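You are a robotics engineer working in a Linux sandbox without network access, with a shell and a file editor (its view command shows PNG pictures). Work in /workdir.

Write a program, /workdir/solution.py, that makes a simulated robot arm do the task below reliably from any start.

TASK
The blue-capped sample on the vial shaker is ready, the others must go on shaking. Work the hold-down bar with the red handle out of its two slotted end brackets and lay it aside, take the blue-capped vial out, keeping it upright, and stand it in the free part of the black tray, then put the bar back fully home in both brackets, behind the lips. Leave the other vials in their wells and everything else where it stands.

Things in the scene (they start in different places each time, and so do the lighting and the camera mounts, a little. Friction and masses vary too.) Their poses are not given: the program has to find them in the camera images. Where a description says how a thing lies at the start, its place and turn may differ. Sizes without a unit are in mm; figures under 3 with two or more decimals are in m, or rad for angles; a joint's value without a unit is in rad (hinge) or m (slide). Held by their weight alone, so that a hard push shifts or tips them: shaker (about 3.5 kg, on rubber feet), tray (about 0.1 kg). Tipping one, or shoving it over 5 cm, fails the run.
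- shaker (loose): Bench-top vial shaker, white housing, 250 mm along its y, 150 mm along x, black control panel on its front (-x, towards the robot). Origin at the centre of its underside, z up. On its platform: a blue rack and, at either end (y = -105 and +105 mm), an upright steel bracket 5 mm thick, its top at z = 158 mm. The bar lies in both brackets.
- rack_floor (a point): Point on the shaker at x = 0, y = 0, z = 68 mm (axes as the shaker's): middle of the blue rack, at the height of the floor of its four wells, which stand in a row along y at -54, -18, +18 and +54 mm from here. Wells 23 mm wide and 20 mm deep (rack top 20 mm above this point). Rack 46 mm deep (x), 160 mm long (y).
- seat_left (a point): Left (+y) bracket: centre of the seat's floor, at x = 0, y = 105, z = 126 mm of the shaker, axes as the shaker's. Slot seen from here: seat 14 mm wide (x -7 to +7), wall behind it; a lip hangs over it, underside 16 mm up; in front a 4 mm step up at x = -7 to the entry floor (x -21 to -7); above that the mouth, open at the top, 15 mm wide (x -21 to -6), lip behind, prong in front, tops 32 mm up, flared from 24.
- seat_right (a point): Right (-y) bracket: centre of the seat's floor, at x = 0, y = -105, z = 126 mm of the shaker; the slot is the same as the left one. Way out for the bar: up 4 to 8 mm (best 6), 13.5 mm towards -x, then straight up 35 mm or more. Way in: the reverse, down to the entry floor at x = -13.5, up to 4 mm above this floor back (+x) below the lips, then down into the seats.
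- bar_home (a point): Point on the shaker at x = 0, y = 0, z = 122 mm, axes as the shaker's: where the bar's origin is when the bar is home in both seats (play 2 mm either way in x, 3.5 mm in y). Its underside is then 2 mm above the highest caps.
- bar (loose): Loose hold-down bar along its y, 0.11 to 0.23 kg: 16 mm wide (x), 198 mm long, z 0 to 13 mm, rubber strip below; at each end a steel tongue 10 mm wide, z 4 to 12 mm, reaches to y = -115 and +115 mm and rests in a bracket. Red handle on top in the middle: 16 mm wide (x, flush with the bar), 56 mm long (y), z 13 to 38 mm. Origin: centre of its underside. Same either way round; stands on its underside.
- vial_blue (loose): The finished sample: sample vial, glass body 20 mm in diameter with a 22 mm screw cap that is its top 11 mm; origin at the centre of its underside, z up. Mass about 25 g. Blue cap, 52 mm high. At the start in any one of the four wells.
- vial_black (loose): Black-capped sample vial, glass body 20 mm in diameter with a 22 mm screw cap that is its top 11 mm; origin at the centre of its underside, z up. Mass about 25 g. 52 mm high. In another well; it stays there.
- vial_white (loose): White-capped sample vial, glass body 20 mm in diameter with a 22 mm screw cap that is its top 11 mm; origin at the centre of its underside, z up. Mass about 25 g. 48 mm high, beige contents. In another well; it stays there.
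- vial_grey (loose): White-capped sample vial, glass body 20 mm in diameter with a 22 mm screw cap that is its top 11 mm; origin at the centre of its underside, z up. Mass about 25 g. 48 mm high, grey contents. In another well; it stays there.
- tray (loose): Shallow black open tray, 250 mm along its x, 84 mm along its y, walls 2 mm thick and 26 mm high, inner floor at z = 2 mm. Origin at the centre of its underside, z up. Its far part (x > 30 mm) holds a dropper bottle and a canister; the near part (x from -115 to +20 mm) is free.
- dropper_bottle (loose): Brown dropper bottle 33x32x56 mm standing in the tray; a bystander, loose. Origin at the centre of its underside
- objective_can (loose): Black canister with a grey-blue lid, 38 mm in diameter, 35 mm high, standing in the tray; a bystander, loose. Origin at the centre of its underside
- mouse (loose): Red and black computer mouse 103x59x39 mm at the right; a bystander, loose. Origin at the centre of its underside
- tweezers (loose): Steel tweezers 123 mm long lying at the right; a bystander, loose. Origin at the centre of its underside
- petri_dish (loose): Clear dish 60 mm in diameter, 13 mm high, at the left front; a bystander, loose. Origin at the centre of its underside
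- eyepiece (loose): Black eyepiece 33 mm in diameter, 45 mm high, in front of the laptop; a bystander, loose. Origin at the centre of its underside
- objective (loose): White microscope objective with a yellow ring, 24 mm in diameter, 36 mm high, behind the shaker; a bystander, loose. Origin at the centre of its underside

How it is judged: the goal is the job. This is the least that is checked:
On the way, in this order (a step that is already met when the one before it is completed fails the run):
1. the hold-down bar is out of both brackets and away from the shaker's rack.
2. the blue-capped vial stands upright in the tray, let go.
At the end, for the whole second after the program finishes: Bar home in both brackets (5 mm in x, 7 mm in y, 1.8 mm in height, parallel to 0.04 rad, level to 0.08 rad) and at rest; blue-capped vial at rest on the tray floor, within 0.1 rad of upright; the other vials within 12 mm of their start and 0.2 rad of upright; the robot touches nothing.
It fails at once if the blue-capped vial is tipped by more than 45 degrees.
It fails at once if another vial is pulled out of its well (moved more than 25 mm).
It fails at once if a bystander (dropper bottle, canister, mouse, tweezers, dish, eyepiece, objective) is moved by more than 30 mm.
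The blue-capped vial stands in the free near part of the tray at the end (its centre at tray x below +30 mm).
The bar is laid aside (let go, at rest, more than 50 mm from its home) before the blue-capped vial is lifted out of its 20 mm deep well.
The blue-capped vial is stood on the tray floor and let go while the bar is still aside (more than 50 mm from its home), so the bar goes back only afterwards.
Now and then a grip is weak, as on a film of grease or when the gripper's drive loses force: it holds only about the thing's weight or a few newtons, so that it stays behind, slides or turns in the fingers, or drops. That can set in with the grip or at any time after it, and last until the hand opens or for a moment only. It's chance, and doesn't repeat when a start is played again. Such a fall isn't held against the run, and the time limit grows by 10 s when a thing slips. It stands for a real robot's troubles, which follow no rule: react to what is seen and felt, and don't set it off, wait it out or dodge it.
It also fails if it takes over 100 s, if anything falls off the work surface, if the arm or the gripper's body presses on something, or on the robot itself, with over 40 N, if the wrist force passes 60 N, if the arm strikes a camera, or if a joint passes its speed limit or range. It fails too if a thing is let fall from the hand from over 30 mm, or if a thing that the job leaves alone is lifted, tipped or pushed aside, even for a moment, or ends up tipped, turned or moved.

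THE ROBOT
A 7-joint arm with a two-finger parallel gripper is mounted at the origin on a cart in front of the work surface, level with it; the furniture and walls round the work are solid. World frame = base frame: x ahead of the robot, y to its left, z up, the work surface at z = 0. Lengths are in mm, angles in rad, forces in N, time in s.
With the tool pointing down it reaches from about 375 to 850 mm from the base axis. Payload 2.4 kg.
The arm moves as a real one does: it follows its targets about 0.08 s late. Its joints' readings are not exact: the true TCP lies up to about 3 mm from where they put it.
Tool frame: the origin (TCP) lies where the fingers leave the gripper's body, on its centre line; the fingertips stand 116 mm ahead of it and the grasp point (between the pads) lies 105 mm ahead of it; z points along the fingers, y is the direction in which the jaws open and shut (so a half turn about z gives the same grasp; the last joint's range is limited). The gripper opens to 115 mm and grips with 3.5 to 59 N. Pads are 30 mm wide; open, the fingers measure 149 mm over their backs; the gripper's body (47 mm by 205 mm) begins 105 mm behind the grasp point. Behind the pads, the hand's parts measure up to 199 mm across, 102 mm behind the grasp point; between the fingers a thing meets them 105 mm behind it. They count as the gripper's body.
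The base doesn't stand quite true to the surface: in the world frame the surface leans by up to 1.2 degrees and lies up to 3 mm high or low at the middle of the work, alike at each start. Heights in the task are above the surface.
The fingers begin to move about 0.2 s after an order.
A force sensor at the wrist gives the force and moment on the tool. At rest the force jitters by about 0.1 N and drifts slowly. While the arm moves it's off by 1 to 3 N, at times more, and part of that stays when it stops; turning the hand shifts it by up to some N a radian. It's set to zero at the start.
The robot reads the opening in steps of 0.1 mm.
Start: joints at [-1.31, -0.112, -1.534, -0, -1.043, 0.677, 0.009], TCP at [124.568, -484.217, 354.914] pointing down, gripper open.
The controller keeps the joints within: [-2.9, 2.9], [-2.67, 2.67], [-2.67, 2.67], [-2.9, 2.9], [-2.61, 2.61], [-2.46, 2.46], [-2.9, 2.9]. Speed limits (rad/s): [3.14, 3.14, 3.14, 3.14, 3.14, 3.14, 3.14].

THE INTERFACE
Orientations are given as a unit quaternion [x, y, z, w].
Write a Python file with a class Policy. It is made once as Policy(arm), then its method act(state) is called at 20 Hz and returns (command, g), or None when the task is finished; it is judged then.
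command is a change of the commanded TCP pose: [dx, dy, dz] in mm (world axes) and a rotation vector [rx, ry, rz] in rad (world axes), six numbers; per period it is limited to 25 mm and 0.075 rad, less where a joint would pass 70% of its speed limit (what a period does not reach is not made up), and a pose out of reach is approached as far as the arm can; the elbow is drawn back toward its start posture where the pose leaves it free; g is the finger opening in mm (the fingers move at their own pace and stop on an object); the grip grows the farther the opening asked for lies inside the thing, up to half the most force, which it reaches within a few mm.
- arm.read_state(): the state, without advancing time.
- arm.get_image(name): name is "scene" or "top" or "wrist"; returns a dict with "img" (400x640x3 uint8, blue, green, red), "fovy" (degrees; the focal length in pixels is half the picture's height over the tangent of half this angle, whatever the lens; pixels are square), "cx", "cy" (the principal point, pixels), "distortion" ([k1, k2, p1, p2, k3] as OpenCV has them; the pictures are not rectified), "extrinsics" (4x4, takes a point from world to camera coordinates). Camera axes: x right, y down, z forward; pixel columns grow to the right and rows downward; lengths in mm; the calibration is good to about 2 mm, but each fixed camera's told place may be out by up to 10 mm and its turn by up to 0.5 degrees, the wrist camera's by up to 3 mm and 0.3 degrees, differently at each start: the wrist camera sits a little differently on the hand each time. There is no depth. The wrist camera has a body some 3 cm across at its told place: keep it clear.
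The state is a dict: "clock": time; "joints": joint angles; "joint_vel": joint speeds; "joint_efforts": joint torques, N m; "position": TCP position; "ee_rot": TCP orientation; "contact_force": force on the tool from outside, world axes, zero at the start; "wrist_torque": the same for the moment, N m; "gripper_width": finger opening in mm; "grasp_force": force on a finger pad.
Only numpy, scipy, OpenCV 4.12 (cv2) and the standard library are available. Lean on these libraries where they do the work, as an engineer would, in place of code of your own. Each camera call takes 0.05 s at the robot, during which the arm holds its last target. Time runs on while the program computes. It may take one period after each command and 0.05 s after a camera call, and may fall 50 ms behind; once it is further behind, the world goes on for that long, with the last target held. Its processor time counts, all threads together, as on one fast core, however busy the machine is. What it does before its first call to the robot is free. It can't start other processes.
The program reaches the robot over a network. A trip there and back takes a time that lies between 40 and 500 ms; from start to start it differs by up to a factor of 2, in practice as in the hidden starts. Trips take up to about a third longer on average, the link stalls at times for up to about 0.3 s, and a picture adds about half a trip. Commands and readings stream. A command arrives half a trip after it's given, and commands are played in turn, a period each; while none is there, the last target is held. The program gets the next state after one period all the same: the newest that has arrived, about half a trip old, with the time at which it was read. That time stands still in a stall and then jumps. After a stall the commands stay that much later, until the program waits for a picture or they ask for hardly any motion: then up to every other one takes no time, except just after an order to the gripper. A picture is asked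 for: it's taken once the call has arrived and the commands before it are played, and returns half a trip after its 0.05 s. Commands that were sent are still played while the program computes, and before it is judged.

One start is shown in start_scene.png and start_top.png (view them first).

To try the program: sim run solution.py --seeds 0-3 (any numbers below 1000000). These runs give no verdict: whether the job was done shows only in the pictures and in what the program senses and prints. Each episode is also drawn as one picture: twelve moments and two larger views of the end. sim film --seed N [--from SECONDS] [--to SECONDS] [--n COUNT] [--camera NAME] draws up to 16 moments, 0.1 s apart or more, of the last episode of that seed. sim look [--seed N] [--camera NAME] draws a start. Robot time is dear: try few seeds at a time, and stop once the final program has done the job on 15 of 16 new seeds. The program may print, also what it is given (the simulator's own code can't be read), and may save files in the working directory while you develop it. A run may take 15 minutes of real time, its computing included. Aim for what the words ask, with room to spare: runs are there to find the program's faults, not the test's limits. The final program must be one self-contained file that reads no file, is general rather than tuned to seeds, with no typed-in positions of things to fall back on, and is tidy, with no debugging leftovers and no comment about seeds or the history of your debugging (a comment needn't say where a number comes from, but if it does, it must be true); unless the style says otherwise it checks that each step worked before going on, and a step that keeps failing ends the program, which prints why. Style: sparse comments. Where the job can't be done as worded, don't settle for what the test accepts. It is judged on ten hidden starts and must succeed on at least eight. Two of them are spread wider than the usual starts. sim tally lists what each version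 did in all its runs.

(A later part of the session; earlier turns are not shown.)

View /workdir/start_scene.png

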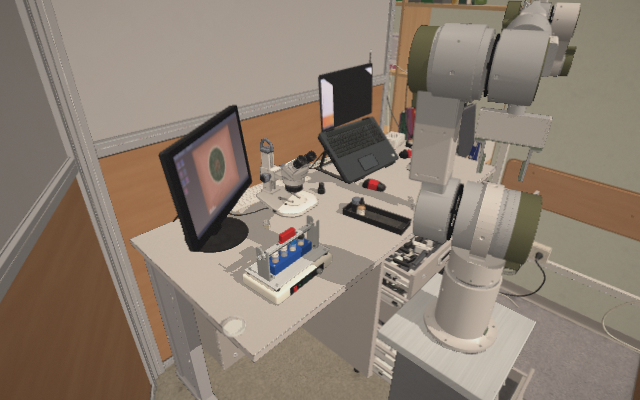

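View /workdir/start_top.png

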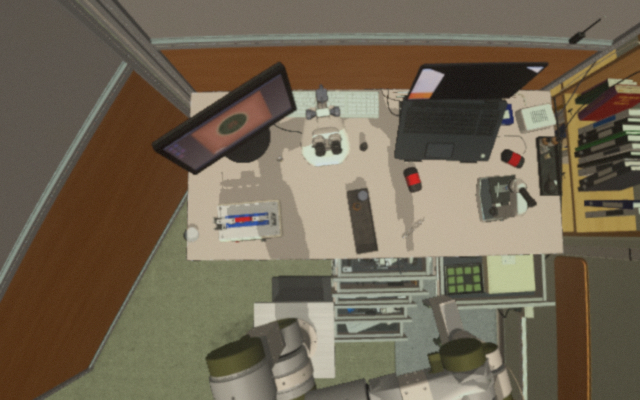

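```bash
cd /workdir; python3 -c "
import cv2,numpy as np,pickle
from scipy.spatial.transform import Rotation as Rot
np.set_printoptions(precision=2,suppress=True,linewidth=200)
log,ims=pickle.load(open('data/probe.pkl','rb'))
I=[i['img'] for i in ims]
def z(i,x0,x1,y0,y1,k=3): return cv2.resize(cv2.convertScaleAbs(I[i][y0:y1,x0:x1],alpha=1.8),None,fx=k,fy=k,interpolation=cv2.INTER_CUBIC)
cv2.imwrite('m.png',np.hstack([z(7,240,410,30,350),z(8,180,350,30,350),z(10,240,410,0,320)]))
cv2.imwrite('m2.png',np.vstack([z(16,160,500,120,350,4),z(17,160,500,120,350,4)]))
for k,(st,p,g) in enumerate(log):
  if k<130 or k>len(log)-92 and k%2: print(k,round(st['clock'],2),p,st['position'],st['contact_force'],st['wrist_torque'],g,st['gripper_width'],round(st['grasp_force'],1))
for im in ims:
  if im['name']=='wrist':
    st=im['st'];T=np.eye(4);T[:3,:3]=Rot.from_quat(st['ee_rot']).as_matrix();T[:3,3]=st['position']
    M=np.linalg.inv(T)@np.linalg.inv(im['extrinsics']); print(st['clock'],M[:3,3],Rot.from_matrix(M[:3,:3]).as_rotvec()*57.3,(Rot.from_quat(st['ee_rot'])*Rot.from_quat(im['cmd'][1]).inv()).as_rotvec()*1000,st['contact_force'],st['wrist_torque'])
"
```

View /workdir/m.png

View /workdir/m2.png

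```text
0 0.0 [ 125.62 -482.91  351.94] [ 124.89 -483.28  351.87] [0. 0. 0.] [-0. -0. -0.] 115 115.375 0.0
1 0.64 [ 127.76 -481.84  352.13] [ 124.93 -483.28  351.9 ] [-0.04  0.02  0.04] [ 0.   -0.    0.01] 115 115.375 0.0
2 0.69 [ 131.23 -480.1   352.45] [ 124.94 -483.28  351.93] [-0.08 -0.05 -0.01] [ 0.   -0.01 -0.  ] 115 115.375 0.0
3 0.74 [ 135.93 -477.73  352.89] [ 124.94 -483.28  351.89] [ 0.01 -0.05 -0.09] [-0.01 -0.01  0.  ] 115 115.375 0.0
4 0.79 [ 141.79 -474.79  353.43] [ 124.94 -483.27  351.9 ] [-0.1   0.11 -0.23] [ 0.   -0.01  0.01] 115 115.375 0.0
5 0.84 [ 148.71 -471.31  354.07] [ 125.38 -483.16  351.92] [-1.31 -0.79 -0.05] [-0.04  0.11  0.01] 115 115.375 0.0
6 0.89 [ 156.62 -467.34  354.8 ] [ 127.96 -482.22  352.33] [-1.44 -0.92 -1.69] [-0.01  0.09  0.  ] 115 115.375 0.0
7 0.94 [ 165.42 -462.92  355.61] [ 132.4  -480.94  354.03] [-1.18 -0.99 -1.54] [0.   0.04 0.  ] 115 115.125 0.0
8 0.99 [ 175.04 -458.09  356.49] [ 138.04 -479.48  356.65] [-0.76 -0.2  -0.26] [-0.07  0.05 -0.  ] 115 115.0 0.0
9 1.04 [ 185.38 -452.89  357.45] [ 144.75 -476.57  358.58] [0.05 0.47 1.24] [-0.02  0.03 -0.  ] 115 115.0 0.0
10 1.08 [ 196.36 -447.38  358.46] [ 150.9  -473.35  359.34] [-0.69  1.22  0.86] [-0.01  0.04  0.01] 115 115.0 0.0
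11 1.13 [ 207.89 -441.58  359.52] [ 159.08 -469.    359.87] [ 0.18  0.75 -0.53] [-0.    0.04 -0.  ] 115 115.0 0.0
12 1.19 [ 219.9  -435.55  360.63] [ 169.83 -463.54  360.77] [ 0.08 -0.18 -0.36] [0.02 0.04 0.01] 115 115.0 0.0
13 1.23 [ 232.29 -429.33  361.77] [ 178.21 -459.46  361.63] [-0.24  0.57 -0.27] [-0.    0.03  0.  ] 115 115.0 0.0
14 1.29 [ 244.98 -422.95  362.94] [ 190.73 -453.36  362.89] [-1.88 -0.73 -0.17] [ 0.01  0.04 -0.01] 115 115.0 0.0
15 1.34 [ 257.88 -416.47  364.13] [ 202.19 -447.82  363.96] [-1.22  0.88 -2.04] [0.01 0.02 0.01] 115 115.0 0.0
16 1.39 [ 270.91 -409.92  365.33] [ 214.12 -441.93  364.73] [-0.02  1.28 -0.19] [ 0.01  0.01 -0.  ] 115 115.0 0.0
17 1.44 [ 283.98 -403.36  366.54] [ 226.34 -435.57  364.88] [ 0.24 -2.   -0.13] [ 0.   -0.01 -0.01] 115 115.0 0.0
18 1.49 [ 297.01 -396.81  367.74] [ 238.56 -428.59  364.67] [ 0.73  0.9  -0.24] [-0.   -0.01  0.  ] 115 115.0 0.0
19 1.54 [ 309.91 -390.33  368.93] [ 250.92 -421.24  365.62] [-0.92  1.99 -1.13] [ 0.04  0.02 -0.  ] 115 115.0 0.0
20 1.58 [ 322.6  -383.95  370.1 ] [ 261.61 -415.52  367.78] [-0.52  1.61  0.68] [0.04 0.01 0.  ] 115 115.0 0.0
21 1.64 [ 334.99 -377.73  371.24] [ 276.74 -407.78  370.57] [ 1.   -0.01  3.43] [-0.02 -0.04 -0.  ] 115 115.0 0.0
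22 1.69 [ 347.   -371.7   372.35] [ 289.3  -400.51  371.69] [ 0.01 -0.38 -0.67] [0.05 0.03 0.01] 115 115.0 0.0
23 1.74 [ 358.53 -365.9   373.41] [ 302.11 -393.65  372.53] [0.5  0.84 0.03] [ 0.04 -0.01 -0.  ] 115 115.0 0.0
24 1.79 [ 369.51 -360.39  374.42] [ 314.96 -387.23  373.59] [-1.47  0.72 -0.9 ] [ 0.02 -0.02 -0.01] 115 115.0 0.0
25 1.83 [ 379.85 -355.19  375.38] [ 325.5  -381.97  374.58] [0.37 0.53 0.1 ] [ 0.02 -0.02 -0.01] 115 115.0 0.0
26 1.89 [ 389.47 -350.36  376.26] [ 339.79 -374.77  375.87] [2.11 0.18 0.47] [ 0.02 -0.03 -0.01] 115 115.0 0.0
27 1.94 [ 398.27 -345.94  377.07] [ 351.58 -368.81  376.86] [ 2.41 -0.13 -0.54] [ 0.03 -0.03 -0.01] 115 115.0 0.0
28 1.99 [ 406.17 -341.97  377.8 ] [ 362.91 -363.08  377.81] [0.85 0.81 0.27] [ 0.03 -0.04  0.  ] 115 115.0 0.0
29 2.04 [ 413.1  -338.49  378.44] [ 373.63 -357.65  378.7 ] [ 2.06  0.62 -0.37] [ 0.04 -0.04 -0.  ] 115 115.0 0.0
30 2.09 [ 418.96 -335.55  378.98] [ 383.68 -352.59  379.55] [ 0.67  0.48 -0.09] [ 0.03 -0.05 -0.01] 115 115.0 0.0
31 2.14 [ 423.66 -333.19  379.42] [ 392.98 -347.89  380.29] [-0.66  1.42  0.27] [ 0.04 -0.05  0.01] 115 115.0 0.0
32 2.19 [ 427.12 -331.44  379.73] [ 401.42 -343.62  380.99] [-0.21  0.46 -0.24] [ 0.03 -0.05 -0.  ] 115 115.0 0.0
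33 2.24 [ 429.27 -330.37  379.93] [ 408.96 -339.83  381.59] [ 1.12 -0.55  0.24] [ 0.05 -0.05 -0.01] 115 115.0 0.0
34 2.29 [ 430. -330.  380.] [ 415.46 -336.54  382.09] [1.63 0.97 0.53] [ 0.05 -0.05 -0.  ] 115 115.0 0.0
35 2.34 [ 430. -330.  380.] [ 420.85 -333.82  382.48] [ 1.31  1.21 -0.14] [ 0.06 -0.08  0.  ] 115 115.0 0.0
36 2.38 [ 430. -330.  380.] [ 424.4  -332.13  382.8 ] [ 0.24 -0.18 -0.7 ] [ 0.06 -0.07 -0.  ] 115 115.0 0.0
37 2.43 [ 430. -330.  380.] [ 427.51 -330.89  383.03] [ 1.2   0.52 -0.71] [ 0.05 -0.09 -0.  ] 115 115.0 0.0
38 2.49 [ 430. -330.  380.] [ 429.41 -330.27  383.08] [ 0.5   0.24 -0.3 ] [ 0.04 -0.08  0.  ] 115 115.0 0.0
39 2.54 [ 430. -330.  380.] [ 429.6  -330.33  383.02] [ 0.08  0.02 -0.13] [ 0.03 -0.05  0.  ] 115 115.0 0.0
40 2.59 [ 430. -330.  380.] [ 429.28 -330.64  383.08] [-0.15 -0.25 -0.17] [ 0.01  0.   -0.  ] 115 115.0 0.0
41 2.64 [ 430. -330.  380.] [ 429.27 -330.72  383.21] [ 0.24 -0.08 -0.23] [ 0.02 -0.01  0.  ] 115 115.0 0.0
42 2.69 [ 430. -330.  380.] [ 429.46 -330.66  383.22] [ 0.52  0.22 -0.21] [ 0.04 -0.04 -0.  ] 115 115.0 0.0
43 2.74 [ 430. -330.  380.] [ 429.39 -330.79  383.17] [ 0.38  0.12 -0.59] [ 0.01 -0.01  0.  ] 115 115.0 0.0
44 2.79 [ 430. -330.  380.] [ 429.4  -330.8   383.18] [ 0.35  0.08 -0.43] [ 0.02 -0.01  0.  ] 115 115.0 0.0
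45 2.83 [ 430.98 -328.82  378.43] [ 429.5  -330.71  383.24] [ 0.49  0.23 -0.14] [ 0.03 -0.02  0.01] 115 115.0 0.0
46 3.11 [ 433.7  -325.56  374.07] [ 429.66 -330.97  383.07] [ 0.65  0.28 -0.12] [ 0.02 -0.03 -0.  ] 115 115.0 0.0
47 3.16 [ 437.81 -320.63  367.5 ] [ 429.69 -330.92  383.07] [ 0.45  0.06 -0.36] [ 0.02 -0.03  0.01] 115 115.0 0.0
48 3.2 [ 442.96 -314.44  359.26] [ 429.67 -330.96  383.07] [ 0.35 -0.12 -0.16] [ 0.02 -0.01  0.  ] 115 115.0 0.0
49 3.25 [ 448.81 -307.43  349.91] [ 429.71 -331.01  383.07] [-0.03 -0.64  0.09] [-0.02  0.04  0.01] 115 115.0 0.0
50 3.31 [ 455. -300.  340.] [ 431.33 -329.84  382.69] [-0.36 -1.96  1.25] [-0.08  0.13  0.  ] 115 115.0 0.0
51 3.36 [ 461.19 -292.57  330.09] [ 435.45 -326.62  379.56] [-0.47 -2.59  1.82] [-0.1   0.05 -0.  ] 115 115.0 0.0
52 3.41 [ 467.04 -285.56  320.74] [ 440.7  -321.05  372.05] [-0.86 -1.63  2.62] [-0.06 -0.04  0.01] 115 115.0 0.0
53 3.46 [ 472.19 -279.38  312.5 ] [ 445.7 -313.7  361.4] [ 0.28 -0.39  0.67] [-0.02  0.01 -0.  ] 115 115.0 0.0
54 3.51 [ 476.3  -274.44  305.93] [ 451.12 -305.54  349.97] [ 1.12  0.68 -1.82] [0.04 0.02 0.  ] 115 115.0 0.0
55 3.56 [ 479.02 -271.18  301.57] [ 457.16 -297.62  339.26] [ 1.34 -2.1  -1.42] [ 0.04 -0.01 -0.  ] 115 115.0 0.0
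56 3.61 [ 480. -270.  300.] [ 463.38 -290.1   329.36] [ 0.38  1.1  -2.89] [ 0.04 -0.05 -0.01] 115 115.0 0.0
57 3.66 [ 480. -270.  300.] [ 469.02 -283.11  320.18] [-0.47 -0.08 -1.6 ] [ 0.07 -0.06 -0.  ] 115 115.0 0.0
58 3.71 [ 480. -270.  300.] [ 473.64 -277.05  312.07] [ 0.72 -0.6  -0.76] [ 0.09 -0.08 -0.  ] 115 115.0 0.0
59 3.75 [ 480. -270.  300.] [ 476.55 -273.16  306.65] [ 0.96  1.01 -1.55] [ 0.12 -0.09 -0.  ] 115 115.0 0.0
60 3.81 [ 480. -270.  300.] [ 478.82 -269.97  302.09] [ 1.43  0.92 -1.91] [ 0.13 -0.09 -0.  ] 115 115.0 0.0
61 3.86 [ 480. -270.  300.] [ 479.29 -269.6   301.34] [ 0.55  0.72 -1.12] [ 0.09 -0.03  0.  ] 115 115.0 0.0
62 3.91 [ 480. -270.  300.] [ 479.57 -270.6   302.49] [ 0.41 -0.39 -0.04] [-0.03  0.01 -0.01] 115 115.0 0.0
63 3.96 [ 480. -270.  300.] [ 480.29 -270.78  302.97] [ 0.51 -0.1   0.7 ] [-0.03 -0.07 -0.  ] 115 115.0 0.0
64 4.01 [ 480. -270.  300.] [ 480.1  -270.16  302.03] [ 0.42  1.28 -0.37] [ 0.09 -0.05  0.  ] 115 115.0 0.0
65 4.06 [ 480. -270.  300.] [ 479.61 -270.45  301.68] [-0.33  0.02 -0.31] [ 0.02  0.05 -0.  ] 115 115.0 0.0
66 4.11 [ 480. -270.  300.] [ 480.12 -270.73  302.47] [ 0.76 -0.45  0.49] [-0.01 -0.04  0.  ] 115 115.0 0.0
67 4.16 [ 480.   -268.89  300.41] [ 480.34 -270.42  302.76] [ 0.69 -0.25  0.42] [ 0.06 -0.05  0.  ] 115 115.0 0.0
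68 4.42 [ 480.   -265.67  301.57] [ 479.98 -270.56  302.03] [-0.36  0.   -0.72] [0.04 0.   0.01] 115 115.0 0.0
69 4.47 [ 480.   -260.55  303.44] [ 480.11 -270.4   302.06] [ 0.46  0.72 -0.72] [ 0.05 -0.02 -0.  ] 115 115.0 0.0
70 4.53 [ 480.   -253.7   305.93] [ 480.25 -270.67  302.48] [0.57 0.25 0.01] [ 0.01 -0.04 -0.  ] 115 115.0 0.0
71 4.58 [ 480.   -245.33  308.97] [ 480.14 -270.67  302.52] [ 0.48 -0.17 -0.48] [ 0.   -0.05  0.01] 115 115.0 0.0
72 4.62 [ 480.   -235.63  312.5 ] [ 479.85 -270.32  302.77] [ 0.23 -0.68 -0.82] [-0.01 -0.    0.  ] 115 115.0 0.0
73 4.67 [ 480.   -224.77  316.45] [ 479.42 -267.7   304.59] [ 0.03 -3.26 -0.67] [-0.16  0.01  0.  ] 115 115.0 0.0
74 4.72 [ 480.   -212.96  320.74] [ 479.37 -261.56  307.07] [ 0.5  -1.04 -0.24] [-0.05  0.   -0.  ] 115 115.0 0.0
75 4.78 [ 480.   -200.39  325.31] [ 479.51 -253.58  310.13] [-0.54 -1.85 -0.15] [-0.04 -0.02 -0.01] 115 115.0 0.0
76 4.83 [ 480.   -187.25  330.09] [ 479.63 -244.34  313.76] [ 0.54 -0.94 -1.55] [-0.05  0.   -0.  ] 115 115.0 0.0
77 4.88 [ 480.   -173.72  335.01] [ 480.12 -233.69  317.89] [ 0.34 -1.78 -0.42] [ 0.   -0.01  0.  ] 115 115.0 0.0
78 4.92 [ 480. -160.  340.] [ 480.65 -222.33  322.34] [ 0.92 -0.16  0.91] [-0.01 -0.03 -0.  ] 115 115.0 0.0
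79 4.97 [ 480.   -146.28  344.99] [ 481.01 -210.2   326.97] [ 0.87 -1.72 -0.04] [-0.03 -0.03 -0.  ] 115 115.0 0.0
80 5.03 [ 480.   -132.75  349.91] [ 481.03 -197.13  331.84] [ 1.27 -0.66 -0.91] [ 0. -0.  0.] 115 115.0 0.0
81 5.07 [ 480.   -119.61  354.69] [ 481.04 -185.89  336.03] [ 0.82 -1.5  -2.56] [ 0.01 -0.01 -0.  ] 115 115.0 0.0
82 5.12 [ 480.   -107.04  359.26] [ 481.11 -169.9   342.  ] [-2.58 -0.48 -1.58] [ 0.02 -0.02  0.  ] 115 115.0 0.0
83 5.17 [480.   -95.23 363.55] [ 481.18 -156.04  347.18] [-0.2  -3.3  -1.73] [ 0.03 -0.01  0.  ] 115 115.0 0.0
84 5.22 [480.   -84.38 367.5 ] [ 481.2  -142.25  352.29] [ 2.22 -2.13  0.  ] [ 0.04 -0.01 -0.01] 115 115.0 0.0
85 5.28 [480.   -74.67 371.03] [ 481.19 -128.77  357.17] [ 0.55 -1.63 -0.12] [ 0.05 -0.03  0.  ] 115 115.0 0.0
86 5.33 [480.   -66.3  374.07] [ 480.88 -115.65  361.3 ] [ 0.06  0.15 -1.14] [ 0.05 -0.03  0.  ] 115 115.0 0.0
87 5.38 [480.   -59.45 376.56] [ 480.17 -103.12  364.48] [0.07 0.75 0.19] [ 0.07 -0.02 -0.  ] 115 115.0 0.0
88 5.42 [480.   -54.33 378.43] [479.44 -91.46 367.42] [-0.73  1.16 -1.18] [0.07 0.03 0.  ] 115 115.0 0.0
89 5.47 [480.   -51.11 379.59] [479.27 -82.69 370.23] [-0.89  0.15 -0.2 ] [ 0.09  0.01 -0.01] 115 115.0 0.0
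90 5.53 [480. -50. 380.] [479.46 -71.87 374.4 ] [0.01 0.22 1.67] [ 0.09 -0.02  0.  ] 115 115.0 0.0
91 5.58 [480. -50. 380.] [479.59 -64.08 377.44] [-0.41  0.73  1.37] [ 0.09 -0.03 -0.  ] 115 115.0 0.0
92 5.62 [480. -50. 380.] [479.53 -57.88 379.78] [-0.48  1.16  0.38] [ 0.12 -0.01 -0.01] 115 115.0 0.0
93 5.67 [480. -50. 380.] [479.45 -53.5  381.53] [0.87 1.   0.96] [0.12 0.   0.01] 115 115.0 0.0
94 5.72 [480. -50. 380.] [479.59 -51.23 382.52] [0.98 0.34 0.7 ] [ 0.12 -0.03  0.  ] 115 115.0 0.0
95 5.78 [480. -50. 380.] [479.59 -50.8  382.93] [0.53 0.11 0.17] [ 0.07 -0.03  0.  ] 115 115.0 0.0
96 5.82 [480. -50. 380.] [479.45 -51.06 383.09] [ 0.38 -0.37  0.03] [ 0.01 -0.02 -0.01] 115 115.0 0.0
97 5.88 [480. -50. 380.] [479.4  -50.93 383.31] [ 0.47 -0.17  0.13] [ 0.04 -0.02 -0.01] 115 115.0 0.0
98 5.92 [480. -50. 380.] [479.46 -50.87 383.57] [0.64 0.25 0.25] [ 0.05 -0.02 -0.  ] 115 115.0 0.0
99 5.97 [480. -50. 380.] [479.47 -51.07 383.73] [ 0.68 -0.39  0.29] [-0.01 -0.03  0.01] 115 115.0 0.0
100 6.02 [480. -50. 380.] [479.49 -50.96 383.86] [0.36 0.18 0.02] [ 0.02 -0.02  0.  ] 115 115.0 0.0
101 6.07 [480.71 -47.9  380.  ] [479.51 -50.91 383.98] [0.34 0.38 0.04] [ 0.04 -0.02 -0.  ] 115 115.0 0.0
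102 6.34 [482.66 -42.09 380.  ] [479.61 -50.93 383.63] [ 0.18  0.14 -0.17] [ 0.05 -0.02  0.01] 115 115.0 0.0
103 6.39 [485.61 -33.32 380.  ] [479.65 -51.01 383.43] [ 0.42 -0.05 -0.21] [ 0.03 -0.03 -0.  ] 115 115.0 0.0
104 6.44 [489.31 -22.32 380.  ] [479.67 -50.97 383.32] [ 0.18  0.16 -0.37] [ 0.03 -0.02  0.01] 115 115.0 0.0
105 6.49 [493.51  -9.85 380.  ] [479.73 -50.69 383.26] [-0.64 -1.21 -0.79] [-0.09  0.01  0.01] 115 115.0 0.0
106 6.54 [497.95   3.37 380.  ] [480.46 -47.72 383.28] [-1.41 -3.62 -0.02] [-0.18  0.03  0.01] 115 115.0 0.0
107 6.59 [502.4   16.59 380.  ] [482.18 -40.67 383.27] [-0.7  -2.11 -1.28] [-0.09 -0.01  0.01] 115 115.0 0.0
108 6.64 [506.6   29.07 380.  ] [484.72 -31.21 383.12] [ 0.11 -1.85  0.15] [-0.07  0.06  0.01] 115 115.0 0.0
109 6.69 [510.29  40.07 380.  ] [488.76 -19.74 383.05] [ 3.56 -0.88  1.11] [-0.05 -0.   -0.01] 115 115.0 0.0
110 6.73 [513.25  48.84 380.  ] [492.51  -9.02 383.  ] [-0.49 -1.38  0.57] [-0.01 -0.02  0.  ] 115 115.0 0.0
111 6.79 [515.2   54.65 380.  ] [497.83   6.49 382.87] [ 0.26 -1.25 -0.64] [ 0.03 -0.03 -0.  ] 115 115.0 0.0
112 6.84 [515.91  56.75 380.  ] [502.25  19.54 382.65] [ 1.92 -0.82  1.63] [ 0.06 -0.04 -0.  ] 115 115.0 0.0
113 6.89 [515.91  56.75 380.  ] [506.32  31.63 382.38] [0.95 0.02 2.1 ] [ 0.11 -0.05 -0.01] 115 115.0 0.0
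114 6.94 [515.91  56.75 380.  ] [509.78  42.   382.06] [0.94 1.33 0.88] [ 0.12 -0.07 -0.02] 115 115.0 0.0
115 6.99 [515.91  56.75 380.  ] [512.41  49.99 381.7 ] [1.45 1.01 0.59] [ 0.17 -0.09 -0.01] 115 115.0 0.0
116 7.04 [515.91  56.75 380.  ] [513.9   54.7  381.37] [1.19 1.1  0.19] [ 0.19 -0.1  -0.01] 115 115.0 0.0
117 7.09 [515.91  56.75 380.  ] [514.31  55.87 381.28] [ 0.5   0.99 -0.11] [ 0.11 -0.06 -0.  ] 115 115.0 0.0
118 7.14 [515.91  56.75 380.  ] [514.33  55.4  381.66] [ 0.14 -0.14  0.68] [-0.01 -0.01 -0.02] 115 115.0 0.0
119 7.19 [515.91  56.75 380.  ] [514.68  55.46 382.03] [ 0.61 -0.11  0.96] [-0.   -0.05  0.  ] 115 115.0 0.0
120 7.23 [515.91  56.75 380.  ] [514.88  55.84 381.84] [ 0.75  0.88 -0.04] [ 0.07 -0.06 -0.  ] 115 115.0 0.0
121 7.28 [515.91  56.75 380.  ] [514.88  55.57 381.6 ] [ 0.63 -0.23 -0.56] [ 0.01 -0.03 -0.  ] 115 115.0 0.0
122 7.34 [515.91  56.75 380.  ] [515.11  55.56 381.85] [ 1.16 -0.6  -0.02] [ 0.   -0.04 -0.01] 115 115.0 0.0
123 7.39 [516.06  57.28 376.68] [515.32  55.82 382.07] [0.52 0.29 0.58] [ 0.05 -0.04 -0.  ] 115 115.0 0.0
124 7.66 [516.47  58.65 368.1 ] [515.55  55.73 381.91] [ 0.58 -0.06 -0.32] [ 0.03 -0.04  0.  ] 115 115.0 0.0
125 7.71 [517.03  60.52 356.38] [515.52  55.75 381.87] [ 0.56  0.22 -0.31] [ 0.03 -0.02 -0.01] 115 115.0 0.0
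126 7.75 [517.63  62.56 343.62] [515.59  55.63 382.02] [ 0.6  -0.05 -0.21] [ 0.   -0.06 -0.01] 115 115.0 0.0
127 7.81 [518.19  64.43 331.9 ] [515.81  55.71 382.32] [0.3  0.4  0.43] [ 0.03  0.05 -0.  ] 115 115.0 0.0
128 7.86 [518.6   65.8  323.32] [517.52  55.95 380.54] [ 1.31 -0.8   4.36] [-0.07 -0.02 -0.  ] 115 115.0 0.0
129 7.91 [518.75  66.33 320.  ] [519.45  57.55 372.88] [1.33 1.89 4.76] [-0.02 -0.17 -0.  ] 115 115.0 0.0
271 16.09 [487.15  65.3  320.  ] [486.65  63.92 323.04] [-0.88  0.01 -0.01] [ 0.02  0.03 -0.01] 115 115.0 0.0
273 16.92 [487.15  65.3  320.  ] [486.58  64.3  323.01] [-1.09 -0.06 -0.03] [ 0.03  0.03 -0.01] 40 115.0 0.0
275 17.02 [487.15  65.3  320.  ] [486.58  64.3  322.99] [-1.01 -0.01 -0.08] [ 0.02  0.03 -0.01] 40 115.0 0.0
277 17.12 [487.15  65.3  320.  ] [486.6   64.3  323.03] [-1.03 -0.05 -0.01] [ 0.03  0.03 -0.01] 40 115.0 0.0
279 17.22 [487.15  65.3  320.  ] [486.57  64.32 322.99] [-1.03 -0.08 -0.09] [ 0.02  0.04 -0.01] 40 113.0 0.0
281 17.32 [487.15  65.3  320.  ] [486.58  64.3  323.01] [-1.09 -0.14 -0.11] [ 0.02  0.04 -0.01] 40 102.50000000000001 0.0
283 17.42 [487.15  65.3  320.  ] [486.78  64.32 323.06] [-1.06 -0.21 -0.25] [0.01 0.02 0.  ] 40 90.375 0.0
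285 17.51 [487.15  65.3  320.  ] [486.81  64.35 323.06] [-1.02 -0.3  -0.21] [ 0.01  0.03 -0.01] 40 79.0 0.0
287 17.62 [487.15  65.3  320.  ] [486.81  64.35 323.08] [-1.02 -0.18 -0.23] [0.02 0.03 0.  ] 40 65.625 0.0
289 17.71 [487.15  65.3  320.  ] [486.8   64.34 323.07] [-1.26 -0.32 -0.24] [ 0.01  0.04 -0.01] 40 54.25 0.0
291 17.82 [487.15  65.3  320.  ] [486.81  64.32 323.05] [-1.2  -0.28 -0.08] [ 0.02  0.03 -0.01] 40 42.5 0.0
293 17.91 [487.15  65.3  320.  ] [486.82  64.35 323.07] [-1.17 -0.15 -0.23] [ 0.01  0.03 -0.01] 40 40.375 0.0
295 18.02 [487.15  65.3  320.  ] [486.82  64.35 323.08] [-1.24 -0.18 -0.23] [ 0.02  0.04 -0.  ] 40 40.0 0.0
297 18.12 [487.15  65.3  320.  ] [486.8   64.34 323.07] [-1.04 -0.14 -0.13] [ 0.02  0.02 -0.01] 40 40.0 0.0
299 18.22 [487.15  65.3  320.  ] [486.81  64.34 323.08] [-1.07 -0.26 -0.14] [ 0.01  0.04 -0.01] 40 40.0 0.0
301 18.31 [487.15  65.3  320.  ] [486.8   64.34 323.05] [-1.13 -0.31 -0.03] [ 0.02  0.04 -0.01] 40 40.0 0.0
303 18.63 [487.15  65.3  320.  ] [486.82  64.34 323.06] [-1.04 -0.27 -0.3 ] [ 0.02  0.03 -0.  ] 20 40.0 0.0
305 18.73 [487.15  65.3  320.  ] [486.82  64.35 323.07] [-1.04 -0.1  -0.  ] [ 0.02  0.04 -0.  ] 20 40.0 0.0
307 18.83 [487.15  65.3  320.  ] [486.8   64.34 323.05] [-1.15 -0.14 -0.09] [ 0.02  0.04 -0.01] 20 40.0 0.0
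309 18.93 [487.15  65.3  320.  ] [486.8   64.34 323.06] [-1.13 -0.23 -0.12] [ 0.02  0.04 -0.  ] 20 38.625 0.0
311 19.03 [487.15  65.3  320.  ] [486.8   64.35 323.08] [-1.11 -0.27 -0.24] [ 0.02  0.04 -0.01] 20 27.5 0.0
313 19.13 [487.15  65.3  320.  ] [486.8   64.34 323.07] [-1.   -0.23 -0.12] [ 0.02  0.04 -0.01] 20 21.0 0.0
315 19.23 [487.15  65.3  320.  ] [486.81  64.33 323.05] [-1.1  -0.09 -0.01] [ 0.02  0.03 -0.01] 20 20.125 0.0
317 19.33 [487.15  65.3  320.  ] [486.81  64.34 323.08] [-1.18 -0.19 -0.3 ] [ 0.01  0.02 -0.01] 20 20.0 0.0
319 19.43 [487.15  65.3  320.  ] [486.81  64.34 323.07] [-1.1  -0.15 -0.04] [ 0.02  0.02 -0.01] 20 20.0 0.0
321 19.52 [487.15  65.3  320.  ] [486.81  64.34 323.07] [-0.98 -0.33 -0.15] [ 0.02  0.03 -0.01] 20 20.0 0.0
323 19.63 [487.15  65.3  320.  ] [486.97  64.37 323.09] [-1.01  0.06 -0.1 ] [ 0.02  0.02 -0.01] 20 20.0 0.0
325 19.73 [487.15  65.3  320.  ] [486.94  64.37 323.08] [-1.11 -0.18  0.07] [ 0.02  0.03 -0.01] 20 20.0 0.0
327 19.83 [487.15  65.3  320.  ] [486.88  64.35 322.99] [-1.29 -0.32 -0.24] [ 0.01  0.04 -0.01] 20 20.0 0.0
329 19.93 [487.15  65.3  320.  ] [486.78  64.33 322.8 ] [-1.14 -0.11 -0.2 ] [ 0.01  0.04 -0.  ] 20 20.0 0.0
331 20.03 [487.15  65.3  320.  ] [486.82  64.36 322.84] [-0.99 -0.21  0.  ] [ 0.02  0.03 -0.01] 20 20.0 0.0
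333 20.35 [487.15  65.3  320.  ] [486.8   64.33 322.84] [-1.05 -0.11 -0.03] [ 0.02  0.02 -0.01] 0 20.0 0.0
335 20.45 [487.15  65.3  320.  ] [486.79  64.36 322.82] [-1.05 -0.11 -0.03] [ 0.01  0.03 -0.01] 0 20.0 0.0
337 20.55 [487.15  65.3  320.  ] [486.81  64.35 322.84] [-1.05 -0.21 -0.1 ] [ 0.02  0.04 -0.01] 0 20.0 0.0
339 20.65 [487.15  65.3  320.  ] [486.8   64.34 322.84] [-0.94 -0.16 -0.03] [ 0.02  0.03 -0.  ] 0 18.000000000000004 0.0
341 20.75 [487.15  65.3  320.  ] [486.81  64.35 322.86] [-0.94 -0.18 -0.03] [ 0.01  0.03 -0.01] 0 7.5 0.0
343 20.85 [487.15  65.3  320.  ] [486.8   64.34 322.83] [-1.   -0.23  0.07] [ 0.01  0.04 -0.01] 0 1.0 0.0
345 20.95 [487.15  65.3  320.  ] [486.8   64.35 322.86] [-0.96 -0.1   0.03] [ 0.02  0.03 -0.01] 0 0.5 0.0
347 21.05 [487.15  65.3  320.  ] [486.8   64.36 322.82] [-0.98 -0.17 -0.01] [ 0.02  0.03 -0.01] 0 0.5 0.0
349 21.15 [487.15  65.3  320.  ] [486.81  64.33 322.84] [-0.9  -0.07 -0.09] [ 0.01  0.03 -0.  ] 0 0.5 0.0
351 21.25 [487.15  65.3  320.  ] [486.8   64.34 322.84] [-0.96 -0.16 -0.13] [ 0.01  0.03 -0.01] 0 0.5 0.0
353 21.35 [487.15  65.3  320.  ] [486.8   64.35 322.83] [-0.99 -0.2  -0.07] [ 0.01  0.02 -0.  ] 0 0.5 0.0
355 21.45 [487.15  65.3  320.  ] [486.81  64.34 322.83] [-0.86 -0.17 -0.01] [ 0.02  0.02 -0.01] 0 0.5 0.0
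357 21.55 [487.15  65.3  320.  ] [486.8   64.33 322.85] [-1.13 -0.01 -0.02] [ 0.02  0.03 -0.01] 0 0.5 0.0
359 21.65 [487.15  65.3  320.  ] [486.81  64.33 322.84] [-0.92  0.01 -0.02] [ 0.03  0.03 -0.01] 0 0.5 0.0
361 21.75 [487.15  65.3  320.  ] [486.79  64.34 322.83] [-1.    0.07 -0.1 ] [ 0.02  0.03 -0.01] 0 0.5 0.0
0.5917 [-72.14   5.72 -74.99] [-10.6   10.63 -89.55] [-0.01 -0.02  0.07] [-0.14  0.03 -0.16] [ 0.01 -0.01  0.  ]
3.05 [-72.06   5.62 -75.08] [-10.6   10.63 -89.56] [-8.08  1.28 -0.49] [ 0.38 -0.15 -0.04] [ 0.03 -0.02 -0.01]
4.375 [-72.     5.36 -74.29] [-10.56  10.76 -89.53] [-8.81  1.85  0.98] [ 0.01  0.14 -0.02] [-0.01 -0.02  0.  ]
6.2917 [-72.05   5.57 -75.23] [-10.63  10.61 -89.56] [-8.51 -0.73 -0.44] [ 0.08 -0.34 -0.04] [ 0.02 -0.03 -0.  ]
7.6083 [-72.13   5.51 -74.69] [-10.53  10.67 -89.55] [-8.23  5.82 -0.42] [ 0.83 -0.28 -0.09] [ 0.01 -0.05  0.01]
8.6667 [-72.25   5.58 -74.96] [-10.58  10.64 -89.54] [-6.97  1.47 -0.3 ] [ 0.6  -0.39 -0.11] [ 0.03 -0.03  0.01]
9.7917 [-71.95   5.88 -75.2 ] [-10.67  10.62 -89.57] [-7.39  2.63  0.68] [ 0.33 -0.23 -0.07] [ 0.01 -0.02 -0.  ]
11.0583 [-72.29   5.66 -74.92] [-10.58  10.63 -89.54] [-6.65  5.75 -0.4 ] [ 0.65  0.07 -0.11] [ 0.05 -0.03  0.01]
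12.525 [-72.23   5.66 -74.84] [-10.57  10.64 -89.55] [-8.15  2.56  0.01] [0.5  0.2  0.03] [ 0.01 -0.03 -0.  ]
14.4417 [-72.06   5.84 -74.99] [-10.59  10.64 -89.56] [-6.83 -2.77 -0.1 ] [-0.3   0.3  -0.09] [ 0.03 -0.   -0.01]
16.35 [-72.15   5.65 -74.99] [-10.59  10.64 -89.55] [-4.07 -6.93 -0.24] [-1.06 -0.1  -0.  ] [ 0.02  0.04 -0.01]
18.5833 [-72.13   5.7  -74.98] [-10.6   10.64 -89.55] [-3.7  -7.51 -0.16] [-1.07 -0.28 -0.08] [ 0.01  0.03 -0.02]
20.3 [-72.14   5.7  -75.02] [-10.6   10.63 -89.55] [-3.68 -7.4  -0.2 ] [-1.08 -0.13  0.06] [ 0.02  0.03 -0.01]
22.0167 [-72.14   5.7  -75.  ] [-10.6   10.63 -89.55] [-3.7  -7.38 -0.2 ] [-0.91 -0.13 -0.05] [ 0.02  0.04 -0.01]
```

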